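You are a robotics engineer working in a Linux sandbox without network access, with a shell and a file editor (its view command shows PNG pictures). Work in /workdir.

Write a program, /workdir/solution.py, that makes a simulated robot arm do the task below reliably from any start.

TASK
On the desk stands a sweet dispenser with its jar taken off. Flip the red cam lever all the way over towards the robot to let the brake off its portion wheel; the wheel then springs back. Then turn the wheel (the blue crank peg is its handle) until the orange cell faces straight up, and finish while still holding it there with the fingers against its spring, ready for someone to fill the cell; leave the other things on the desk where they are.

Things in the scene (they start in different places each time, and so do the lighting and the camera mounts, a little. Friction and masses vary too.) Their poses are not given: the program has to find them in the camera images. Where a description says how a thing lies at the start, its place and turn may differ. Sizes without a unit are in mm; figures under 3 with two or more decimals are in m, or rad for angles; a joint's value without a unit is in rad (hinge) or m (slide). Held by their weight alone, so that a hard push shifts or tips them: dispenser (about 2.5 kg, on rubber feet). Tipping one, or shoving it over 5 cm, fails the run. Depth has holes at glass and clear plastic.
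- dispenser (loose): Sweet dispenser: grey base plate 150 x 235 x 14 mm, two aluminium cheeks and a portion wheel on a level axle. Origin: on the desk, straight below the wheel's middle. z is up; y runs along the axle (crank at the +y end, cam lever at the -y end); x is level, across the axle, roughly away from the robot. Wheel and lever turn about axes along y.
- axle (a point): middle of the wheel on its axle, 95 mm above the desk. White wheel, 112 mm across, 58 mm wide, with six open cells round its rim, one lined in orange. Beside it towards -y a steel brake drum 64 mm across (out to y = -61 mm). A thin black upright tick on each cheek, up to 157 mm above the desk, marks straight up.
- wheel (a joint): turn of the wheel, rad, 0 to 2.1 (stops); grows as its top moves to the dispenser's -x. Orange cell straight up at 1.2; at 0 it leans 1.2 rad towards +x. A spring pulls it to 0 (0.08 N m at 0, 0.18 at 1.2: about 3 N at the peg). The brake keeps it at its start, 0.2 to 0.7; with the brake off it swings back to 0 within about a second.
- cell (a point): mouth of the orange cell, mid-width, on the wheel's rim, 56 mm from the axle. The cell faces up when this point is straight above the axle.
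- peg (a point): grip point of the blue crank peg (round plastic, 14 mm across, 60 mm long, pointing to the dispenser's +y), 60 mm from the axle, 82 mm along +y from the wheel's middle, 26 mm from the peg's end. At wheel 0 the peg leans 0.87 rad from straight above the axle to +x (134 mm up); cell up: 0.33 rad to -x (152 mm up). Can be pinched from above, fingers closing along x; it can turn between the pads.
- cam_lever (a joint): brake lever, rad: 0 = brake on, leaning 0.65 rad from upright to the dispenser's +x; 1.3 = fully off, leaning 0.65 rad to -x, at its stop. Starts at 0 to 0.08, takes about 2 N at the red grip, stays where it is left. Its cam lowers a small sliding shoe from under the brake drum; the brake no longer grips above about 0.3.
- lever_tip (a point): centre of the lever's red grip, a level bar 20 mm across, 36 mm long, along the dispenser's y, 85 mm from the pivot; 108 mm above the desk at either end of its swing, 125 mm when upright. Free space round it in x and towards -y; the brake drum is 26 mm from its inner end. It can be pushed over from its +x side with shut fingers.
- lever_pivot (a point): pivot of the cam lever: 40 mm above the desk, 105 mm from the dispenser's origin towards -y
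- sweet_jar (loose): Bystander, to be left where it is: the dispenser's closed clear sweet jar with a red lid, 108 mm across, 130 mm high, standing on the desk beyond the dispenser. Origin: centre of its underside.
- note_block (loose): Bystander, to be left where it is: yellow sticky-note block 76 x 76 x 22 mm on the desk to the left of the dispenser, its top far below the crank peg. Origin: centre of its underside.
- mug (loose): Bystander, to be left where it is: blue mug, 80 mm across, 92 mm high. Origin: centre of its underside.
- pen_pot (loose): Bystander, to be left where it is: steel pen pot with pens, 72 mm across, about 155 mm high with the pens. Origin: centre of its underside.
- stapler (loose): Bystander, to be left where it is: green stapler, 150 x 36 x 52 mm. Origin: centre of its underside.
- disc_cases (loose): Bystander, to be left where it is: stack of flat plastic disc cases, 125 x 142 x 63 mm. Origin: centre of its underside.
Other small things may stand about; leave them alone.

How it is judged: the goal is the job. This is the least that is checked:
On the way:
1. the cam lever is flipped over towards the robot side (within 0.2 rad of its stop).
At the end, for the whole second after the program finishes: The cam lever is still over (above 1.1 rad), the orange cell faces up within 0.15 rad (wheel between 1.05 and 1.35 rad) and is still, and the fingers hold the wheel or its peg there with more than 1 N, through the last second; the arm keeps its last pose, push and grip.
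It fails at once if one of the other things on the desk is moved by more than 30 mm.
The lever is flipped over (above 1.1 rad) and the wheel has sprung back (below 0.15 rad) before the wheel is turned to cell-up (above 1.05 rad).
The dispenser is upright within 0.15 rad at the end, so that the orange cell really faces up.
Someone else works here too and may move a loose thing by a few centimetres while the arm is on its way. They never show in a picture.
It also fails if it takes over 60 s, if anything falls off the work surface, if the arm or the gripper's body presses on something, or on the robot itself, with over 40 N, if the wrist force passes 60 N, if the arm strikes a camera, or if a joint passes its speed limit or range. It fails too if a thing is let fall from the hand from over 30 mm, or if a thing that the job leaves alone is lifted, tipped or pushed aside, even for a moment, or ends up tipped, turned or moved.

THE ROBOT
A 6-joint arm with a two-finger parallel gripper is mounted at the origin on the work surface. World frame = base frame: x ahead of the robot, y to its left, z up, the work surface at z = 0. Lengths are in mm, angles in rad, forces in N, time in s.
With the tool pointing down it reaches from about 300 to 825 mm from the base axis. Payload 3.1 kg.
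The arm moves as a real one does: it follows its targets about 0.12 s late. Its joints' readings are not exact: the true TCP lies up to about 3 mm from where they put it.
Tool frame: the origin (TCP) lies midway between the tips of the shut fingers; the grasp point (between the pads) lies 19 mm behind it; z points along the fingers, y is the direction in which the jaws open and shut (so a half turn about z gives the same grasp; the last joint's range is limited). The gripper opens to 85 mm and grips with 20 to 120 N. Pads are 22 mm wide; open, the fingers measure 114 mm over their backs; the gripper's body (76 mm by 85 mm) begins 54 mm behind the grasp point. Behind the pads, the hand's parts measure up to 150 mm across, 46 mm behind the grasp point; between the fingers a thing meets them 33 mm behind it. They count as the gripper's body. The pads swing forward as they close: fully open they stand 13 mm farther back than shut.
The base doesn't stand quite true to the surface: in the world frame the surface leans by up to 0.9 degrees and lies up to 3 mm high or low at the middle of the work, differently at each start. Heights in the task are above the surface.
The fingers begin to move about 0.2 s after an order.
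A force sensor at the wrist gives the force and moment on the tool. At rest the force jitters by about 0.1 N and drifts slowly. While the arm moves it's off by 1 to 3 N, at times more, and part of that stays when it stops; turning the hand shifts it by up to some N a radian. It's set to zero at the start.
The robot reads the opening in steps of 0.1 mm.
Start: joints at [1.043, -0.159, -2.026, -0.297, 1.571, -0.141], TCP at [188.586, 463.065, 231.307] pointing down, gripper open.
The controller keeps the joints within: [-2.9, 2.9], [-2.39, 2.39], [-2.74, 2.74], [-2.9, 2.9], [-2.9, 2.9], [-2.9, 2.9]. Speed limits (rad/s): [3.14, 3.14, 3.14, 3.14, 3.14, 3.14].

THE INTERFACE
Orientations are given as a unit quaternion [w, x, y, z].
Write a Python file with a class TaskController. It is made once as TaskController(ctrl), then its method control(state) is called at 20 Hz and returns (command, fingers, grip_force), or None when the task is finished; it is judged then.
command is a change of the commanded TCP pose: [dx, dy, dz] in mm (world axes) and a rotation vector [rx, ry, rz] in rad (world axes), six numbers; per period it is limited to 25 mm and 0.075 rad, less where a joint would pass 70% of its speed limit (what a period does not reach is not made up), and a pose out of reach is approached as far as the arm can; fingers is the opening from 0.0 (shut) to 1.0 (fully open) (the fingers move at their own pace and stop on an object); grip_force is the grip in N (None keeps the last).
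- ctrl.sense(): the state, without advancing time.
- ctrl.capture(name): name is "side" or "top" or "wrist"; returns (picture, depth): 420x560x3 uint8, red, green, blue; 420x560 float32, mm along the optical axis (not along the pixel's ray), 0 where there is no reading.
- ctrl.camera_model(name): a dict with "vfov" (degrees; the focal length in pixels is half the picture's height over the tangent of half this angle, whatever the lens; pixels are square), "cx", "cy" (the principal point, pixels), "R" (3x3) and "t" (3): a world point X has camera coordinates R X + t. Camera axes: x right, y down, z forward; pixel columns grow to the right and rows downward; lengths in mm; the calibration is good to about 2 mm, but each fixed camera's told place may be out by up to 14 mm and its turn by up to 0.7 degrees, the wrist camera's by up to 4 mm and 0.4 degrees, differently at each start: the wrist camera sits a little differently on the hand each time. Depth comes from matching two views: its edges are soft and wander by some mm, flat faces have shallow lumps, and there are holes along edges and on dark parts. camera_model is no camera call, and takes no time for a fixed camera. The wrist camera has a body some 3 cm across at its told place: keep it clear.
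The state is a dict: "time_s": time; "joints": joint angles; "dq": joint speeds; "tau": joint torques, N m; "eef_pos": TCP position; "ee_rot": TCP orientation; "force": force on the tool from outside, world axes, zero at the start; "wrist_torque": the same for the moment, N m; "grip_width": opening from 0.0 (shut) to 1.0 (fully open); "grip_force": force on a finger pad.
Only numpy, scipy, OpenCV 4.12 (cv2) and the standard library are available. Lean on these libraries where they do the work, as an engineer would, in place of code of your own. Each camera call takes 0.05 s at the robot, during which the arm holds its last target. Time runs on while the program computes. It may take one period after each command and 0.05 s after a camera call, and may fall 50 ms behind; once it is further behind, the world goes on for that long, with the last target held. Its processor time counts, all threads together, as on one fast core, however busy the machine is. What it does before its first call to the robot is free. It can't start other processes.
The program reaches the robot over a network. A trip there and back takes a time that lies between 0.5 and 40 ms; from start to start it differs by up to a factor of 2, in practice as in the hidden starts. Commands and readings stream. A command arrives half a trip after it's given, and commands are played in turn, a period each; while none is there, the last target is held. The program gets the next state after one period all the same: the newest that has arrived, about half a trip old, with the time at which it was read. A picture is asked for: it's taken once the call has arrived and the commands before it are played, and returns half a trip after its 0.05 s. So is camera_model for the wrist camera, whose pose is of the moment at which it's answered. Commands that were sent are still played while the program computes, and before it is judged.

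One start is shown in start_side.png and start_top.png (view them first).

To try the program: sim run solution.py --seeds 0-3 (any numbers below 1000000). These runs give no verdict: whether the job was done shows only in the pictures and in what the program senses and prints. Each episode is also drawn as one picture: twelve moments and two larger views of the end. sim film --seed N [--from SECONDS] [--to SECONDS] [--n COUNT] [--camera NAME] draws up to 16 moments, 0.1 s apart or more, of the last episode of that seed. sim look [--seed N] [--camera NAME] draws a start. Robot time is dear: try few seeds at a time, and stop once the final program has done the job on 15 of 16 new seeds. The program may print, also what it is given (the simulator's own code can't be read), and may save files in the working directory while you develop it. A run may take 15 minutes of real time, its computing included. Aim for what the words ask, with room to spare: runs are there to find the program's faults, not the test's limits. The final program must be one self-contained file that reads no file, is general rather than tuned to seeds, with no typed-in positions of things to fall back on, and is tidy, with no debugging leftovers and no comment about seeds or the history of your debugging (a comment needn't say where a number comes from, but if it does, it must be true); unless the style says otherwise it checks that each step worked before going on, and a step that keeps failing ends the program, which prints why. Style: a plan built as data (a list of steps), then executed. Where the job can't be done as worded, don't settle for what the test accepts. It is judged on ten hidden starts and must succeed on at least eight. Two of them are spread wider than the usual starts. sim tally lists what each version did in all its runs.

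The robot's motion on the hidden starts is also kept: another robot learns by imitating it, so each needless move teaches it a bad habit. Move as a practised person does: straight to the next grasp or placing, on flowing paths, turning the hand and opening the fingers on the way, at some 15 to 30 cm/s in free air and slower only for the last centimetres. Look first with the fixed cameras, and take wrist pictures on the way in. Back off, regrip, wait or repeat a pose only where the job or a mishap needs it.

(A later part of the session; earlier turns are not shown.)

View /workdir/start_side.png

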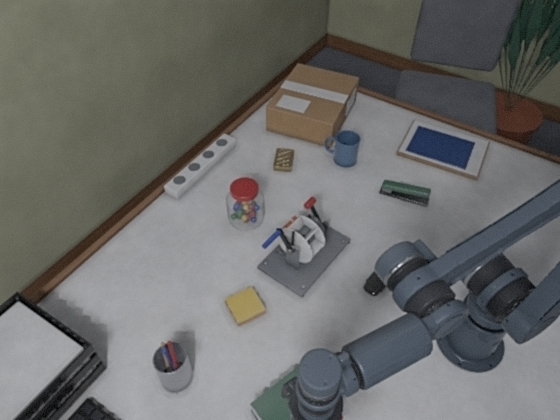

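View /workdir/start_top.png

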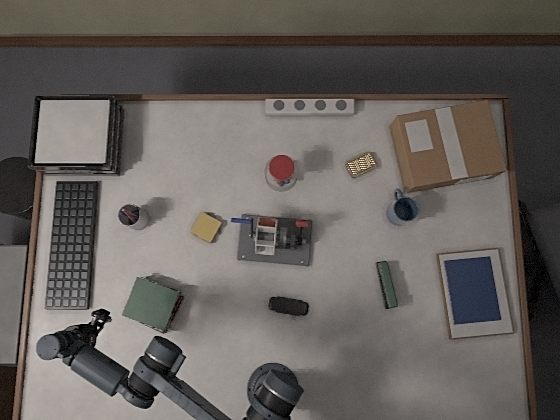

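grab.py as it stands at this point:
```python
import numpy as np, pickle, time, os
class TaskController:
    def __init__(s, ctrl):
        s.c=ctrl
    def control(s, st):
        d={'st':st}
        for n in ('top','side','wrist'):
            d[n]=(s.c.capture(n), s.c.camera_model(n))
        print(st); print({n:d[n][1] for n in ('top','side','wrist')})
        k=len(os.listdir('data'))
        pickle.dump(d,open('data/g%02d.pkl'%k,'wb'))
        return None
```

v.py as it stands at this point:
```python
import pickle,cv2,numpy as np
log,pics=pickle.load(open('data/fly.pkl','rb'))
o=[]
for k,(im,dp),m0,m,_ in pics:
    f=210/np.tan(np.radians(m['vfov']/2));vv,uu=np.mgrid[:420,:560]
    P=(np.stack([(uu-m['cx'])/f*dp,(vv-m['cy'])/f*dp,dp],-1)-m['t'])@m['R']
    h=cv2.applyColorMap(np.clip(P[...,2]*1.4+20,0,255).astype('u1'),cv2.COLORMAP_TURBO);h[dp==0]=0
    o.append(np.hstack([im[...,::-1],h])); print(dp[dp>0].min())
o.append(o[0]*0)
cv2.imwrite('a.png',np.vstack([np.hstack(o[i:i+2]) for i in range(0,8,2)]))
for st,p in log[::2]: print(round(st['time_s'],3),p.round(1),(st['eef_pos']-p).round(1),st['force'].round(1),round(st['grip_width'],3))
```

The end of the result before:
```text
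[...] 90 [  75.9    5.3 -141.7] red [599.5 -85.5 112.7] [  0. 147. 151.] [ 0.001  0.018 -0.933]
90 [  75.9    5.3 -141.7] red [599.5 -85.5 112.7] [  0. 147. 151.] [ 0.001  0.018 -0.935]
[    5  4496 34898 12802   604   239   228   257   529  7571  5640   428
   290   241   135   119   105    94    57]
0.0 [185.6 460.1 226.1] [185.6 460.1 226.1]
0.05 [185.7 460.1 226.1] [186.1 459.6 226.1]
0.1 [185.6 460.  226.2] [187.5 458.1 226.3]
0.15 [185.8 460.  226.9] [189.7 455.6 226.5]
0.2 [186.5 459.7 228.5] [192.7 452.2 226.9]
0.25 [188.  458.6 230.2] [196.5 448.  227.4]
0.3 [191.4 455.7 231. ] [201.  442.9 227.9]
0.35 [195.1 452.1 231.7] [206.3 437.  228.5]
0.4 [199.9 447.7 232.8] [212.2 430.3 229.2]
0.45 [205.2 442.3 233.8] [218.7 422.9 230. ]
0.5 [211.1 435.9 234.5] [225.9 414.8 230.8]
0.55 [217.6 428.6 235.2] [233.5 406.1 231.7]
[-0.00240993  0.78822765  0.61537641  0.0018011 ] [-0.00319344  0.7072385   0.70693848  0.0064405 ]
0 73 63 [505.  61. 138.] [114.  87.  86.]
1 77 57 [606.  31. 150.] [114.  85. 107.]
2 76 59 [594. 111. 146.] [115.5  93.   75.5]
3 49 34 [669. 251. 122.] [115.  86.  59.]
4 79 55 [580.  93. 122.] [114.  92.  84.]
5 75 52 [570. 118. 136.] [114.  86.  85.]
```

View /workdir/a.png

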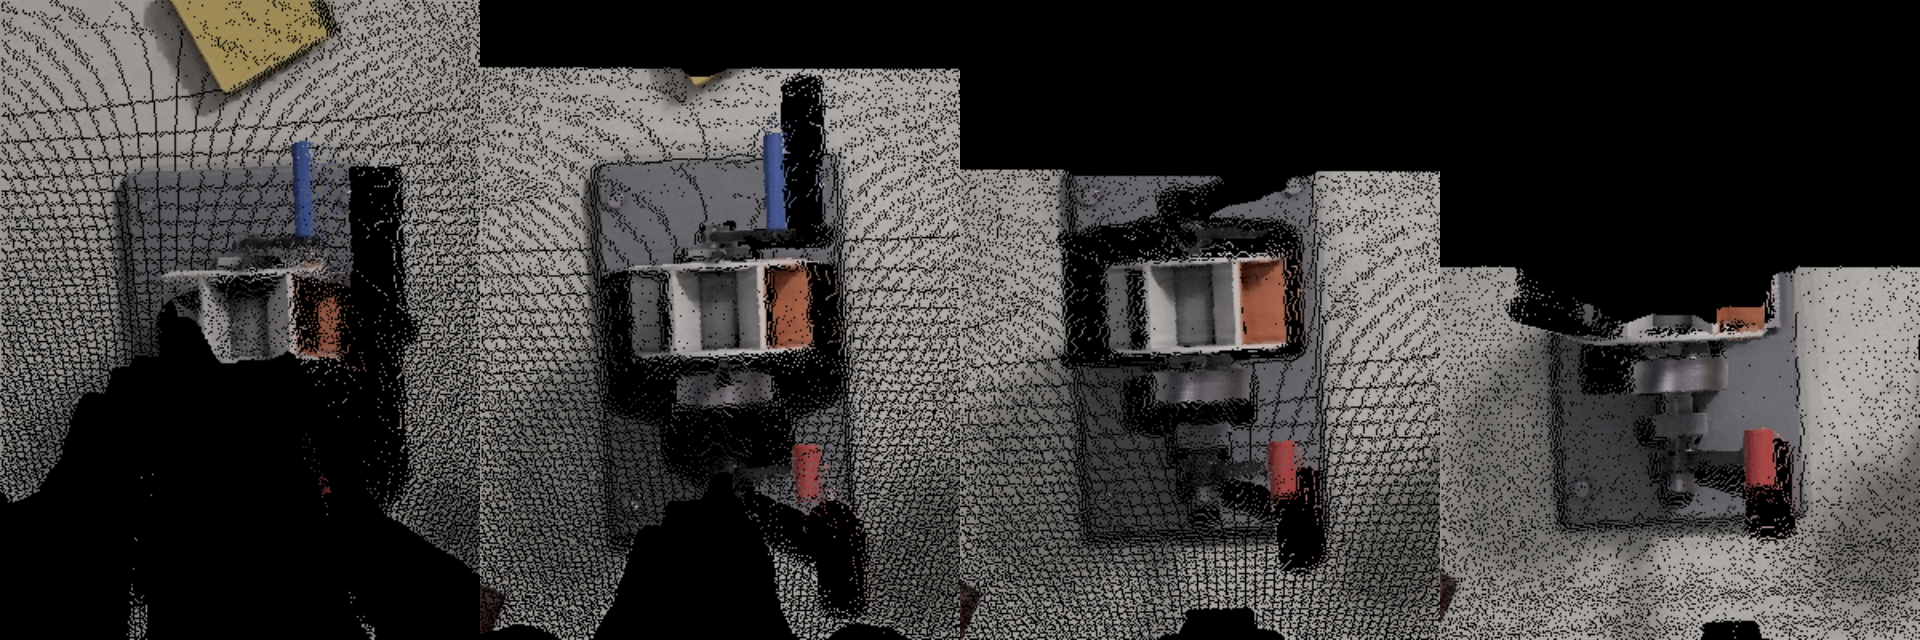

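```bash
cd /workdir; cat > t2.py <<'E'
exec(open('t.py').read().split('o=[]')[0])
for k,(im,dp),m0,m1,ss in pics[2::2]:
    st=ss[1];R=Ro.from_quat(st['ee_rot'],scalar_first=True).as_matrix()
    T=(cloud(dp,m0)[dp>0]-st['eef_pos'])@R
    T=T[(abs(T[:,0])<30)&(T[:,2]<10)&(abs(T[:,1])<60)]
    for z in range(4,-48,-4):
        q=T[(T[:,2]<=z)&(T[:,2]>z-4)]
        if len(q)>5: print(k,z,len(q),np.percentile(q[:,1],[2,50,98]).round(1),np.percentile(q[:,0],[10,50,90]).round(1))
k,(im,dp),m0,m1,ss=pics[-1]
cv2.imwrite('a.png',cv2.resize(im[230:400,190:360,::-1],None,fx=5,fy=5))
E
python3 t2.py
```

```text
46 4 33 [-37.7   1.5  20.1] [-13.    9.1  10.3]
46 0 73 [-30.3   2.9  21.3] [-2.2 10.5 12.1]
46 -4 201 [-19.    3.3  16.8] [ 7.4 11.7 12.3]
46 -8 278 [-21.3   2.6  14.9] [ 7.7 10.5 12.1]
46 -12 321 [-12.7   2.3  20.2] [ 7.2  8.8 12.1]
46 -16 340 [-12.8   2.9  39.6] [ 7.3  9.4 12.1]
46 -20 350 [-15.6   2.8  26.6] [ 7.4 10.3 12.2]
46 -24 359 [-39.5   1.5  29.3] [ 2.5 11.6 12.3]
46 -28 290 [-34.9   2.6  37.3] [ 3.4 11.8 12.3]
46 -32 645 [-27.6   2.   28.4] [-6.   7.5 12.3]
46 -36 446 [-38.6   3.   47.1] [-5.2 10.2 13.5]
46 -40 942 [-32.1   0.3  35.6] [ 0.4 12.7 14.5]
46 -44 1551 [-31.8  -0.2  36.7] [-1.6 12.8 13.8]
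62 4 34 [-14.3   6.5  17.5] [-4.6  5.  10.4]
62 0 68 [-44.    2.2  25.7] [-3.1 10.  11.7]
62 -4 191 [-15.5   2.9  15.7] [ 7.1 11.5 12.2]
62 -8 287 [-12.    3.4  16.9] [ 7.7  9.9 12.1]
62 -12 326 [-16.6   1.7  15.6] [ 7.1  8.6 12.1]
62 -16 342 [-23.9   2.4  16.2] [ 6.9  9.7 12.1]
62 -20 370 [-23.4   2.3  22.5] [ 7. 10. 12.]
62 -24 370 [-37.8   1.5  43.7] [-1.2 10.7 12.1]
62 -28 300 [-40.9   2.1  39.3] [-1.3 11.7 12.4]
62 -32 635 [-36.4   2.2  38.5] [-7.4  9.1 12.4]
62 -36 425 [-38.4   0.7  40.9] [-5.1  9.6 13.7]
62 -40 960 [-34.    0.3  36. ] [-0.2 12.7 14.5]
62 -44 1568 [-33.3  -0.1  35.2] [-3.  12.7 13.8]
90 4 28 [-23.4   1.3  12. ] [-8.7  9.4 10.7]
90 0 87 [-20.8   2.9  23.7] [-4.1  9.9 11.8]
90 -4 190 [-15.2   3.8  17. ] [ 6.7 11.6 12.2]
90 -8 287 [-11.4   3.8  16.6] [ 7.4  8.6 12.1]
90 -12 338 [-11.3   2.4  16.9] [ 7.4 10.5 12.1]
90 -16 349 [-33.6   2.   29.6] [ 7.1  8.7 12. ]
90 -20 366 [-31.6   3.5  32.7] [ 4.3  8.7 12.2]
90 -24 377 [-27.6   2.9  44. ] [ 3.4 11.  12.4]
90 -28 313 [-45.3   1.9  39.3] [-0.1 12.  12.5]
90 -32 659 [-24.1   1.9  41.3] [-6.4  8.3 12.4]
90 -36 453 [-35.2   3.   41.1] [-6.4  9.2 13.7]
90 -40 977 [-35.4   3.4  39.7] [-0.9 12.8 14.5]
90 -44 1489 [-32.5   4.1  37.4] [-1.5 12.8 13.8]
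```

View /workdir/a.png

View /workdir/pics/film_7_5.png

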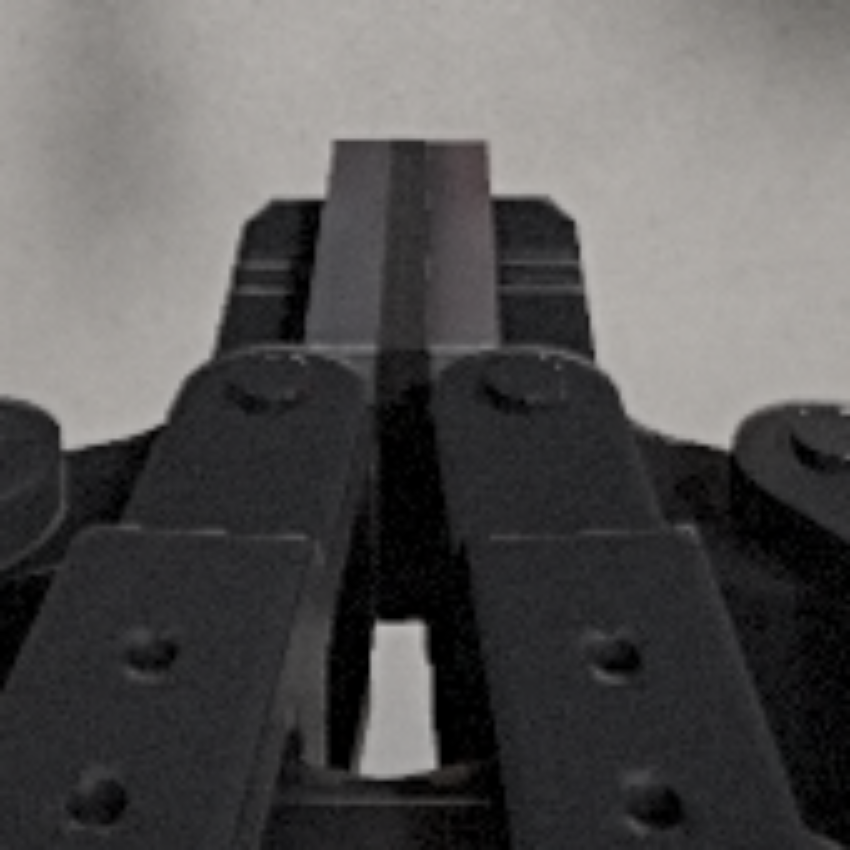

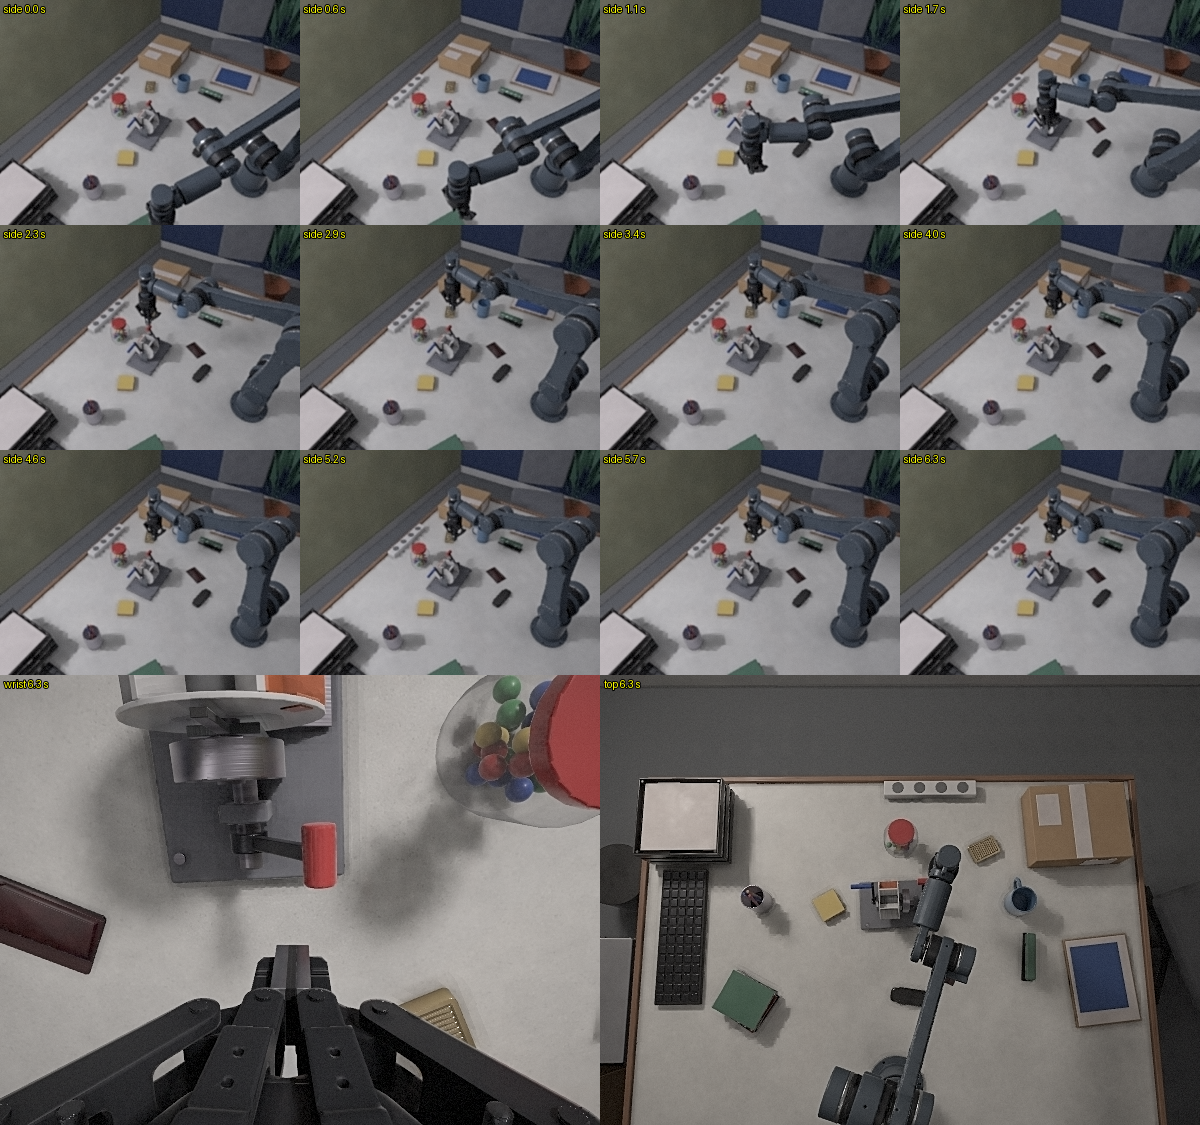

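```bash
cd /workdir; cat > solution.py <<'E'
"""Let off the sweet dispenser's brake, then turn and hold its wheel with the orange cell up.

The job is the list PLAN, written in the dispenser's frame. A fixed camera finds that frame
roughly; wrist pictures taken on the way refine it and measure the lever and the wheel.
Lengths are in mm, angles in rad, forces in N, times in s.
"""
from dataclasses import dataclass
from itertools import product
from typing import Callable

import cv2
import numpy as np
from scipy.interpolate import BSpline
from scipy.optimize import least_squares
from scipy.spatial.transform import Rotation

# ---------------------------------------------------------------- the robot

PERIOD = 0.05
CAMERA_CALL = 0.05
ARM_LAG = 0.12
FULL_OPENING = 85.0
GRIP_FORCE = 20.0
GRASP_DEPTH = 19.0          # from the TCP back to the grasp point
FINGER_BACK = 14.5          # from the TCP to the back of a shut finger
ACCELERATION = 600.0
TURN_RATE = 0.7
BUMP_FORCE = 18.0
MAX_TRIES = 3
# The hand in the dispenser's frame: pointing down, jaws along x, camera on the +y side.
HAND = Rotation.from_matrix([[0, 1, 0], [1, 0, 0], [0, 0, -1]])

# ---------------------------------------------------------------- the dispenser


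@dataclass(frozen=True)
class Handle:
    """A coloured round bar along y, which swings about an axis along y."""
    hue: tuple              # OpenCV hue: middle and half range
    radius: float
    length: float
    y: float                # of its middle
    pivot_z: float
    arm: float
    lean: float             # from upright towards +x, with its joint at 0

    def at(self, angle):
        lean = self.lean - angle
        return np.array([self.arm * np.sin(lean), self.y, self.pivot_z + self.arm * np.cos(lean)])


LEVER = Handle(hue=(177, 8), radius=10, length=36, y=-105, pivot_z=40, arm=85, lean=0.65)
PEG = Handle(hue=(114, 14), radius=7, length=60, y=78, pivot_z=95, arm=60, lean=0.87)
LEVER_OFF = 1.3
WHEEL_START = 0.45
CELL_UP = 1.2
PEG_GRIP_Y = 82.0
WHEEL_TOP = np.array([0.0, 0.0, 135.0])
PLATE_HALF = np.array([75.0, 117.5])
PLATE_MIDDLE = np.array([0.0, -25.0])
PLATE_TOP = 14.0

# ---------------------------------------------------------------- seeing


@dataclass(frozen=True)
class Pose:
    rot: Rotation
    pos: np.ndarray

    def to_world(self, points):
        return points @ self.rot.as_matrix().T + self.pos

    def to_local(self, points):
        return (points - self.pos) @ self.rot.as_matrix()

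    def __mul__(self, other):
        return Pose(self.rot * other.rot, self.to_world(other.pos))

    def inv(self):
        return Pose(self.rot.inv(), self.to_local(np.zeros(3)))


def flat_pose(x, y, yaw):
    return Pose(Rotation.from_euler("z", yaw), np.array([x, y, 0.0]))


def hand_pose(state):
    return Pose(Rotation.from_quat(np.roll(state["ee_rot"], -1)), np.array(state["eef_pos"], float))


def camera_pose(model):
    return Pose(Rotation.from_matrix(model["R"]), np.array(model["t"], float)).inv()


class View:
    """A picture with a point for each pixel, in the frame `desk`, whose z is the height above it."""

    def __init__(self, picture, depth, model, camera, stride=1):
        focal = depth.shape[0] / 2 / np.tan(np.radians(model["vfov"]) / 2)
        rows, cols = np.ogrid[:depth.shape[0]:stride, :depth.shape[1]:stride]
        depth = depth[::stride, ::stride]
        self.valid = depth > 0
        self.hsv = cv2.cvtColor(np.ascontiguousarray(picture[::stride, ::stride]), cv2.COLOR_RGB2HSV)
        self.raw = np.dstack([(cols - model["cx"]) / focal * depth, (rows - model["cy"]) / focal * depth, depth])
        self.desk = fit_desk(camera.to_world(self.raw[::4, ::4][self.valid[::4, ::4]]))
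        camera = self.desk.inv() * camera
        self.eye = camera.pos
        self.points = camera.to_world(self.raw)

    def coloured(self, handle):
        middle, spread = handle.hue
        hue_error = (self.hsv[..., 0].astype(np.int16) - middle + 90) % 180 - 90
        return (np.abs(hue_error) <= spread) & (self.hsv[..., 1] > 60) & (self.hsv[..., 2] > 20)

    def blobs(self, mask, least):
        """The points of each connected patch of the mask with at least so many of them."""
        _, labels, stats, _ = cv2.connectedComponentsWithStats(mask.astype(np.uint8))
        for label in np.flatnonzero(stats[1:, cv2.CC_STAT_AREA] >= least) + 1:
            x, y, width, height, _ = stats[label]
            box = np.s_[y:y + height, x:x + width]
            points = self.points[box][(labels[box] == label) & self.valid[box]]
            if len(points) >= least:
                yield points


def fit_desk(points):
    """The frame of the desk's plane, from world points of which most low ones lie on it."""
    points = points[np.abs(points[:, 2]) < 40]
    if len(points) < 100:
        return flat_pose(0, 0, 0)
    design = np.c_[points[:, :2], np.ones(len(points))]
    plane = np.array([0, 0, np.percentile(points[:, 2], 25)])
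    for band in (10, 7, 5, 4):
        near = np.abs(design @ plane - points[:, 2]) < band
        plane = np.linalg.lstsq(design[near], points[near, 2], rcond=None)[0]
    return Pose(Rotation.from_rotvec([plane[1], -plane[0], 0]), np.array([0, 0, plane[2]]))


def find_dispenser(view):
    """The rough frame from a fixed camera: a red bar and a blue bar with the wheel between them."""
    raised = (view.points[..., 2] > 75) & (view.points[..., 2] < 185)

    def bars(handle):
        for points in view.blobs(view.coloured(handle) & (raised | ~view.valid), least=8):
            middle = np.median(points, axis=0)
            reach = np.percentile(np.linalg.norm(points - middle, axis=1), 80)
            if 0.15 * handle.length < reach < 0.65 * handle.length:
                yield middle - [0, 0, 0.7 * handle.radius]

    model = np.array([LEVER.at(0), PEG.at(WHEEL_START)])
    tall = view.points[raised & view.valid]
    best, least_error = None, 40.0
    for pair in product(bars(LEVER), bars(PEG)):
        seen, known = pair[1] - pair[0], model[1] - model[0]
        yaw = np.arctan2(seen[1], seen[0]) - np.arctan2(known[1], known[0])
        origin = np.mean(pair, axis=0) - flat_pose(0, 0, yaw).to_world(model.mean(axis=0))
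        frame = flat_pose(origin[0], origin[1], yaw)
        error = np.linalg.norm(frame.to_world(model) - pair, axis=1).sum()
        if error < least_error and np.sum(np.linalg.norm(tall - frame.to_world(WHEEL_TOP), axis=1) < 35) > 50:
            best, least_error = frame, error
    return None if best is None else flat_pose(*view.desk.to_world(best.pos)[:2], best.rot.as_euler("zyx")[0])


def plate_outline(view):
    """Points (x, y) where something grey and as thick as the base plate steps down to the desk."""
    height = np.where(view.valid, view.points[..., 2], 0).astype(np.float32)
    low = (view.valid & (height < PLATE_TOP / 2)).astype(np.uint8)
    highest = cv2.dilate(height, np.ones((7, 7), np.uint8))
    edge = (cv2.dilate(low, np.ones((3, 3), np.uint8)) > low) & view.valid & (view.hsv[..., 1] < 70)
    rays = view.points[edge & (np.abs(highest - PLATE_TOP) < 5)] - view.eye
    return (view.eye + rays * (PLATE_TOP - view.eye[2]) / rays[:, 2:])[:, :2]


def outside_plate(points, x, y, yaw):
    """How far points lie beyond the long sides and beyond the ends of the plate in a given place."""
    dx, dy = points[:, 0] - x, points[:, 1] - y
    across = np.cos(yaw) * dx + np.sin(yaw) * dy - PLATE_MIDDLE[0]
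    along = np.cos(yaw) * dy - np.sin(yaw) * dx - PLATE_MIDDLE[1]
    return np.abs(across) - PLATE_HALF[0], np.abs(along) - PLATE_HALF[1]


def fit_plate(view, guess):
    """The dispenser's frame from its plate's outline, sought round a guess; None if too little shows."""
    outline = plate_outline(view)
    guess = view.desk.inv() * guess
    start = np.array([*guess.pos[:2], guess.rot.as_euler("zyx")[0]])
    outline = outline[np.linalg.norm(outline - start[:2], axis=1) < 260]
    if len(outline) < 60:
        return None

    def distance(place, points):
        return np.maximum(*outside_plate(points, *place))

    shifts = np.arange(-80, 81, 10)
    steps = np.array(np.meshgrid(shifts, shifts, np.arange(-0.4, 0.41, 0.1))).reshape(3, -1)
    places = start[:, None] + steps
    few = outline[np.linspace(0, len(outline) - 1, 60).astype(int)]
    cost = np.minimum(np.abs(distance(places[..., None], few)), 12).mean(axis=1)
    place = places[:, np.argmin(cost + 0.01 * np.hypot(steps[0], steps[1]))]
    for scale in (4.0, 1.5):
        place = least_squares(distance, place, args=(outline,), loss="cauchy", f_scale=scale,
                              x_scale=[1, 1, 0.01], ftol=1e-4, max_nfev=15).x
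    side, end = outside_plate(outline, *place)
    on_edge = np.abs(np.maximum(side, end)) < 3
    if min(np.sum(on_edge & (side > end)), np.sum(on_edge & (end > side))) < 20:
        return None
    return view.desk * flat_pose(*place)


def find_handle(view, frame, handle):
    """The joint angle of a handle, or None if it is not seen where the frame allows it to be."""
    frame = view.desk.inv() * frame
    mask = view.coloured(handle) & view.valid
    points = frame.to_local(view.points[mask])
    off_circle = np.hypot(points[:, 0], points[:, 2] - handle.pivot_z) - handle.arm
    mask[mask] = ((np.abs(off_circle) < handle.radius + 8) & (points[:, 2] > handle.pivot_z)
                  & (np.abs(points[:, 1] - handle.y) < handle.length / 2 + 8))
    points = max(view.blobs(mask, least=25), key=len, default=None)
    if points is None:
        return None
    surface = np.median(frame.to_local(points), axis=0)[::2]
    ray = surface - frame.to_local(view.eye)[::2]
    x, z = surface + 0.8 * handle.radius * ray / np.linalg.norm(ray) - [0, handle.pivot_z]
    return handle.lean - np.arctan2(x, z) if abs(np.hypot(x, z) - handle.arm) < 8 else None


def finger_offset(view, mount):
    """How far along the tool's y the camera sees the shut fingers from their true place."""
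    x, y, z = mount.to_world(view.raw[view.valid & (view.raw[..., 2] < 170)]).T
    fingers = y[(np.abs(x) < 20) & (np.abs(y) < 25) & (z > -28) & (z < -8)]
    return np.percentile(fingers, [15, 85]).mean() if len(fingers) > 100 else 0.0

# ---------------------------------------------------------------- moving


class Path:
    """A smooth curve over control points, with the highest allowed speed along it."""

    def __init__(self, controls, speed, end_speed):
        degree = min(3, len(controls) - 1)
        knots = np.r_[np.zeros(degree), np.linspace(0, 1, len(controls) - degree + 1), np.ones(degree)]
        curve = BSpline(knots, np.array(controls, float), degree)
        u = np.linspace(0, 1, 200)
        self.points = curve(u)
        self.along = np.r_[0, np.cumsum(np.linalg.norm(np.diff(self.points, axis=0), axis=1))]
        tangent = curve(u, 1)
        bend = np.linalg.norm(np.cross(tangent, curve(u, 2)), axis=1)
        radius = np.linalg.norm(tangent, axis=1) ** 3 / (bend + 1e-9)
        limit = np.clip(np.sqrt(1.5 * ACCELERATION * radius), min(speed, 30), speed)
        limit[-1] = end_speed
        braking = 2 * ACCELERATION * self.along
        self.limit = np.sqrt(np.minimum.accumulate((limit ** 2 + braking)[::-1])[::-1] - braking + 1e-6)
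        self.done = 0.0

    @property
    def left(self):
        return self.along[-1] - self.done

    def allowed_speed(self, speed):
        ahead = np.interp(self.done + speed * PERIOD / 2, self.along, self.limit)
        return max(min(speed + ACCELERATION * PERIOD, ahead), 15.0)

    def advance(self, distance):
        self.done = min(self.done + distance, self.along[-1])
        return np.array([np.interp(self.done, self.along, column) for column in self.points.T])


def capped(vector, limit):
    return vector * min(1.0, limit / (np.linalg.norm(vector) + 1e-12))

# ---------------------------------------------------------------- the plan


def behind_lever(angle, gap=0.0):
    """The TCP with the back of the shut fingers against the +x side of the lever's grip."""
    return LEVER.at(angle) + [LEVER.radius + FINGER_BACK + gap, 0, -10]


def on_peg(angle):
    """The TCP with the peg at the grasp point."""
    return PEG.at(angle) + [0, PEG_GRIP_Y - PEG.y, -GRASP_DEPTH]


def above(point, height):
    return np.array([point[0], point[1], height])


def lever_found(task):
    if task.lever is None:
        return "the lever is not in sight"


def lever_over(task):
    if task.lever is not None and task.lever < LEVER_OFF - 0.1:
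        return f"the lever stands at {task.lever:.2f} rad, short of its stop"
    return lever_found(task)


def wheel_back(task):
    if task.wheel is None:
        return "the peg is not in sight"
    if task.wheel > 0.14:
        return f"the wheel stands at {task.wheel:.2f} rad and has not sprung back"


def peg_held(task):
    width = task.state["grip_width"] * FULL_OPENING
    if abs(width - 2 * PEG.radius) > 5 or task.state["grip_force"] < GRIP_FORCE / 4:
        return f"the peg is not between the fingers, which are {width:.0f} mm apart"


def cell_up(task):
    if task.wheel is None:
        return "the peg is not in sight"
    if abs(task.wheel - CELL_UP) > 0.1:
        return f"the wheel stands at {task.wheel:.2f} rad, so the orange cell does not face up"
    return peg_held(task)


@dataclass(frozen=True)
class Step:
    name: str
    via: tuple = ()                 # control points of the TCP's path, in the dispenser's frame
    speed: float = 280.0
    end_speed: float = 0.0
    opening: float = 0.0
    looks: tuple = ()               # a wrist picture is taken with so much of the path left
    steer: bool = True              # the pictures move the path with the dispenser
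    stop_force: float = None        # a rise of the force along x which ends the step
    settle: float = 0.0             # the longest wait, at the end, for the check to pass
    check: Callable = None          # returns what is wrong, if anything
    retry_from: str = None


LEVER_ENTRY = behind_lever(0, gap=12)
LEVER_EXIT = behind_lever(LEVER_OFF, gap=8)
PEG_OPENING = 50.0
SAFE_HEIGHT = 220.0

PLAN = [
    Step("reach for the lever",
         via=(above(LEVER_ENTRY + [-25, 60, 0], 250), above(LEVER_ENTRY, 215), above(LEVER_ENTRY, 135)),
         end_speed=140, looks=(150, 70, 10), check=lever_found, retry_from="reach for the lever"),
    Step("swing in behind the lever",
         via=(LEVER_ENTRY + [0, 0, 6], LEVER_ENTRY, behind_lever(0)),
         speed=140, end_speed=70, retry_from="reach for the lever"),
    Step("flip the lever",
         via=tuple(behind_lever(angle) for angle in np.linspace(0.1, LEVER_OFF - 0.1, 12)),
         speed=150, end_speed=30, retry_from="reach for the lever"),
    Step("press the lever to its stop",
         via=(behind_lever(LEVER_OFF, gap=-5),),
         speed=30, stop_force=4.0, retry_from="reach for the lever"),
    Step("leave the lever",
         via=(LEVER_EXIT + [0, 0, 10], above(LEVER_EXIT + [6, 0, 0], 150)),
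         end_speed=200, looks=(5,), check=lever_over, retry_from="reach for the lever"),
    Step("reach for the peg",
         via=(above(LEVER_EXIT + [14, 0, 0], 205), above(on_peg(0) + [-20, -70, 0], 225),
              above(on_peg(0), 215), above(on_peg(0), 155)),
         end_speed=130, opening=PEG_OPENING, looks=(55, 5), check=wheel_back, retry_from="reach for the lever"),
    Step("lower the fingers round the peg",
         via=(on_peg(0),),
         speed=130, opening=PEG_OPENING, retry_from="reach for the peg"),
    Step("pinch the peg",
         settle=1.5, check=peg_held, retry_from="reach for the peg"),
    Step("turn the orange cell up",
         via=tuple(on_peg(angle) for angle in np.linspace(0.1, CELL_UP, 12)),
         speed=90, check=peg_held, retry_from="reach for the peg"),
    Step("hold the wheel",
         looks=(0,), steer=False, settle=0.5, check=cell_up, retry_from="reach for the peg"),
]

# ---------------------------------------------------------------- carrying it out


class TaskController:
    def __init__(self, ctrl):
        self.ctrl = ctrl
        self.state = ctrl.sense()
        hand = hand_pose(self.state)
        self.wrist_model = ctrl.camera_model("wrist")
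        self.mount = hand.inv() * camera_pose(self.wrist_model)
        self.mount_checked = False

        self.frame = None                   # the dispenser's
        self.lever = self.wheel = None      # their angles in the last wrist picture

        self.target = None                  # the point of the path, in the dispenser's frame
        self.speed = 0.0
        self.slack = np.zeros(3)            # what the arm has yet to follow of the frame's changes
        self.slack_speed = np.zeros(3)
        self.turn = np.zeros(3)
        self.opening = FULL_OPENING
        self.sent = hand                    # the first reading plus all commands
        self.history = [(self.state["time_s"], *hand.pos)]
        self.servo_offset = np.zeros(3)     # where the arm goes, less self.sent
        self.commands = self.run(PLAN)

    def control(self, state):
        self.state = state
        return next(self.commands, None)

    def run(self, plan):
        """Yield the commands of a plan. After a failed step, back off and go on from its retry step."""
        if not self.survey():
            print("Giving up: no fixed camera shows the dispenser.")
            return
        names = [step.name for step in plan]
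        failures = dict.fromkeys(names, 0)
        index = 0
        while index < len(plan):
            step = plan[index]
            fault = yield from self.execute(step)
            if not fault:
                index += 1
                continue
            print(f"Failed to {step.name}: {fault}.")
            failures[step.name] += 1
            yield from self.back_off()
            if failures[step.name] == MAX_TRIES:
                print(f"Giving up: {MAX_TRIES} tries to {step.name} have failed.")
                return
            index = names.index(step.retry_from)
        print(f"Done: the brake is off and the wheel is held at {self.wheel:.2f} rad.")

    def execute(self, step):
        """Yield the commands of one step; return what went wrong, if anything."""
        self.opening = step.opening
        if step.via:
            fault = yield from self.follow(step)
            if fault:
                return fault
        deadline = self.state["time_s"] + step.settle
        while True:
            if step.settle:
                for _ in range(3):
                    yield self.command()
                if step.looks:
                    self.look(step.steer)
            fault = step.check and step.check(self)
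            if not fault or self.state["time_s"] >= deadline:
                return fault

    def follow(self, step, guarded=True):
        """Yield the commands along a step's path, looking on the way and minding the wrist force."""
        path = Path([self.target, *step.via], step.speed, step.end_speed)
        looks = list(step.looks)
        first_force = np.array(self.state["force"])
        while path.left > 0:
            force = self.frame.rot.inv().apply(self.state["force"] - first_force)
            if step.stop_force and force[0] > step.stop_force:
                self.speed = 0.0
                break
            if guarded and np.linalg.norm(force) > BUMP_FORCE:
                return f"the hand met a force of {np.linalg.norm(force):.0f} N"
            speed = path.allowed_speed(self.speed)
            slack = np.linalg.norm(self.slack)
            if slack > 6:                   # be over the new place before the path ends
                speed = min(speed, max(path.left / (0.1 + slack / 120), 0.5 * self.speed))
            self.speed = speed
            self.target = path.advance(speed * PERIOD)
            yield self.command()
            if looks and path.left <= looks[0]:
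                looks = [left for left in looks if left < path.left]
                self.look(step.steer)
        if not step.end_speed:
            self.speed = 0.0

    def back_off(self):
        """Let go of what is held and rise clear of the dispenser."""
        self.speed = 0.0
        if self.opening == 0 and self.state["grip_width"] * FULL_OPENING > 5:
            self.opening = PEG_OPENING
            for _ in range(10):
                yield self.command()
        rise = Step("back off", via=(above(self.target, max(SAFE_HEIGHT, self.target[2] + 10)),), speed=180)
        yield from self.follow(rise, guarded=False)

    def command(self):
        """One period's command, towards the path's point and the hand's working orientation."""
        now = self.state["time_s"]
        times, *axes = np.transpose(self.history[-12:])
        expected = np.array([np.interp(now - ARM_LAG, times, axis) for axis in axes])
        if self.target[2] > 130 and self.state["grip_force"] < 1 or self.target[2] > 150:
            self.servo_offset += 0.1 * (self.state["eef_pos"] - expected - self.servo_offset)

        wanted = capped(-self.slack / 0.15, 200)
        self.slack_speed += capped(wanted - self.slack_speed, 2 * ACCELERATION * PERIOD)
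        self.slack += self.slack_speed * PERIOD
        move = capped(self.frame.to_world(self.target) + self.slack - self.servo_offset - self.sent.pos, 22)

        upright = Rotation.from_euler("z", self.frame.rot.as_euler("zyx")[0]) * HAND
        wanted = capped(0.25 * (upright * self.sent.rot.inv()).as_rotvec(), TURN_RATE * PERIOD)
        self.turn += capped(wanted - self.turn, 0.006)

        self.history += [(now, *self.sent.pos), (now + PERIOD - 0.001, *(self.sent.pos + move))]
        self.sent = Pose(Rotation.from_rotvec(self.turn) * self.sent.rot, self.sent.pos + move)
        return np.r_[move, self.turn], self.opening / FULL_OPENING, GRIP_FORCE

    def survey(self):
        """Find the dispenser with a fixed camera."""
        for name in ("top", "side") * MAX_TRIES:
            model = self.ctrl.camera_model(name)
            self.frame = find_dispenser(View(*self.ctrl.capture(name), model, camera_pose(model)))
            if self.frame is not None:
                self.target = self.frame.to_local(self.sent.pos)
                return True
        return False

    def look(self, steer):
        """Take a wrist picture; measure the dispenser's frame, the lever and the wheel in it."""
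        before = self.state
        picture, depth = self.ctrl.capture("wrist")
        self.state = self.ctrl.sense()
        share = np.clip(1 - CAMERA_CALL / max(self.state["time_s"] - before["time_s"], CAMERA_CALL), 0, 1)
        first, last = hand_pose(before), hand_pose(self.state)
        hand = Pose(Rotation.concatenate([first.rot, last.rot]).mean([1 - share, share]),
                    first.pos + share * (last.pos - first.pos))
        view = View(picture, depth, self.wrist_model, hand * self.mount, stride=2)

        self.lever = self.wheel = None
        frame = fit_plate(view, self.frame)
        if frame is not None:
            self.lever, self.wheel = find_handle(view, frame, LEVER), find_handle(view, frame, PEG)
        if steer and (self.lever is not None or self.wheel is not None):
            self.slack += self.frame.to_world(self.target) - frame.to_world(self.target)
            self.frame = frame
        if not self.mount_checked and self.state["grip_width"] < 0.02:
            self.mount = Pose(self.mount.rot, self.mount.pos - [0, finger_offset(view, self.mount), 0])
            self.mount_checked = True
E
cat > off.py <<'E'
import pickle,time,numpy as np
from solution import *
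np.set_printoptions(precision=2,suppress=True)
for k in range(6):
    d=pickle.load(open('data/g%02d.pkl'%k,'rb'))
    for n in('top','side'):
        p,m=d[n];t=time.process_time();f=find_dispenser(View(*p,m,camera_pose(m)));t=time.process_time()-t
        print(k,n,f and (f.pos,f.rot.as_rotvec()),round(t,3))
        if n=='top':F=f
log,pics=pickle.load(open('data/fly.pkl','rb'))
for k,p,m,m1,ss in pics:
    t=time.process_time();v=View(*p,m,camera_pose(m),2);f=fit_plate(v,F)
    r=f and (f.pos,f.rot.as_rotvec(),find_handle(v,f,LEVER),find_handle(v,f,PEG))
    print(k,r,round(time.process_time()-t,3),finger_offset(v,hand_pose(ss[1]).inv()*camera_pose(m)))
    if f:
        g=v.desk.inv()*f
        for h in(LEVER,PEG):
            q=g.to_local(v.points[v.coloured(h)&v.valid]);q=q[(abs(q[:,0])<70)&(q[:,2]>90)&(abs(q[:,1]-h.y)<50)]
            if len(q)>20: print('    ',len(q),np.median(q,0),np.percentile(q[:,1],[2,98]))
        s,e=outside_plate(plate_outline(v),*g.pos[:2],g.rot.as_euler('zyx')[0]);ok=abs(np.maximum(s,e))<5
        print('    ',len(s),ok.sum(),s[ok&(s>e)].mean(),s[ok&(s>e)].std(),e[ok&(s<e)].mean())
E
python3 off.py
```

```text
0 top (array([498.55, -18.28,   0.  ]), array([0.  , 0.  , 0.22])) 0.033
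0 side (array([501.05, -15.14,   0.  ]), array([0.  , 0.  , 0.25])) 0.02
1 top (array([549.4 , -25.95,   0.  ]), array([ 0.  ,  0.  , -0.46])) 0.017
1 side (array([539.46, -31.33,   0.  ]), array([ 0.  ,  0.  , -0.47])) 0.015
2 top (array([564.6,  36.2,   0. ]), array([ 0.  ,  0.  , -0.08])) 0.015
2 side (array([569.88,  33.22,   0.  ]), array([ 0.  ,  0.  , -0.07])) 0.015
3 top (array([647.52, 172.85,   0.  ]), array([0.  , 0.  , 0.06])) 0.014
3 side (array([656.1 , 137.35,   0.  ]), array([0.  , 0.  , 0.07])) 0.017
4 top (array([549.47,  19.24,   0.  ]), array([ 0.  ,  0.  , -0.08])) 0.015
4 side (array([552.53,  10.68,   0.  ]), array([ 0.  ,  0.  , -0.04])) 0.014
5 top (array([541.21,  37.25,   0.  ]), array([ 0.  ,  0.  , -0.04])) 0.014
5 side (array([546.45,  25.28,   0.  ]), array([0.  , 0.  , 0.01])) 0.015
30 (array([548.27,  19.8 ,  -1.26]), array([ 0.01, -0.01,  0.05]), None, np.float64(0.20592047885495834)) 0.024 2.0214019893995303
     324 [ 34.58  79.58 147.71] [ 48.38 107.66]
     204 139 -2.081884635851384 1.1648847529749244 0.06514001304264894
38 (array([549.23,  17.46,  -2.18]), array([ 0.01, -0.  ,  0.05]), None, np.float64(0.24062239944280683)) 0.009 2.611594509795259
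     374 [ 33.56  80.03 148.77] [ 48.78 107.64]
     240 120 0.11109504480216785 1.0156203940292527 0.0014477763525964822
46 (array([548.18,  15.79,  -2.93]), array([ 0.01, -0.  ,  0.05]), np.float64(0.038792230077500434), np.float64(0.23481719743725582)) 0.009 1.9768160769003322
     186 [ 47.07 -98.53 117.81] [-121.84  -86.06]
     475 [ 34.81  81.03 148.78] [ 50.77 109.71]
     324 160 -1.3550699593796345 1.4183350005964082 -0.19605021302516118
54 (array([545.99,  19.68,  -3.43]), array([ 0.01, -0.  ,  0.06]), np.float64(0.04964561698112002), None) 0.01 2.5542079483213627
     228 [  47.07 -106.55  117.96] [-124.4   -91.31]
     267 162 -1.6667247933720322 1.5572526567656884 -0.052132897591028335
62 (array([544.59,  19.22,  -3.72]), array([ 0.01, -0.  ,  0.07]), np.float64(0.04789242926714843), None) 0.009 2.215086565846599
     286 [  47.38 -107.35  117.87] [-125.99  -91.15]
     252 199 -1.3123859636578314 1.2114417614142932 -0.1149939352593862
70 (array([544.98,  19.33,  -3.11]), array([ 0.01, -0.  ,  0.06]), np.float64(0.04789258885574055), None) 0.009 2.5658221758481194
     402 [  47.69 -106.36  118.17] [-124.43  -90.81]
     205 205 -1.469180668216929 1.0855615522532016 -0.05685628047942957
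90 (array([544.25,  19.29,  -3.9 ]), array([ 0.01, -0.  ,  0.07]), np.float64(0.05200140406468012), None) 0.008 2.416163996852093
     471 [  47.41 -107.34  118.11] [-125.4  -91.2]
     220 219 -1.336697336383065 1.1031375671210424 0.041361370862599896
```

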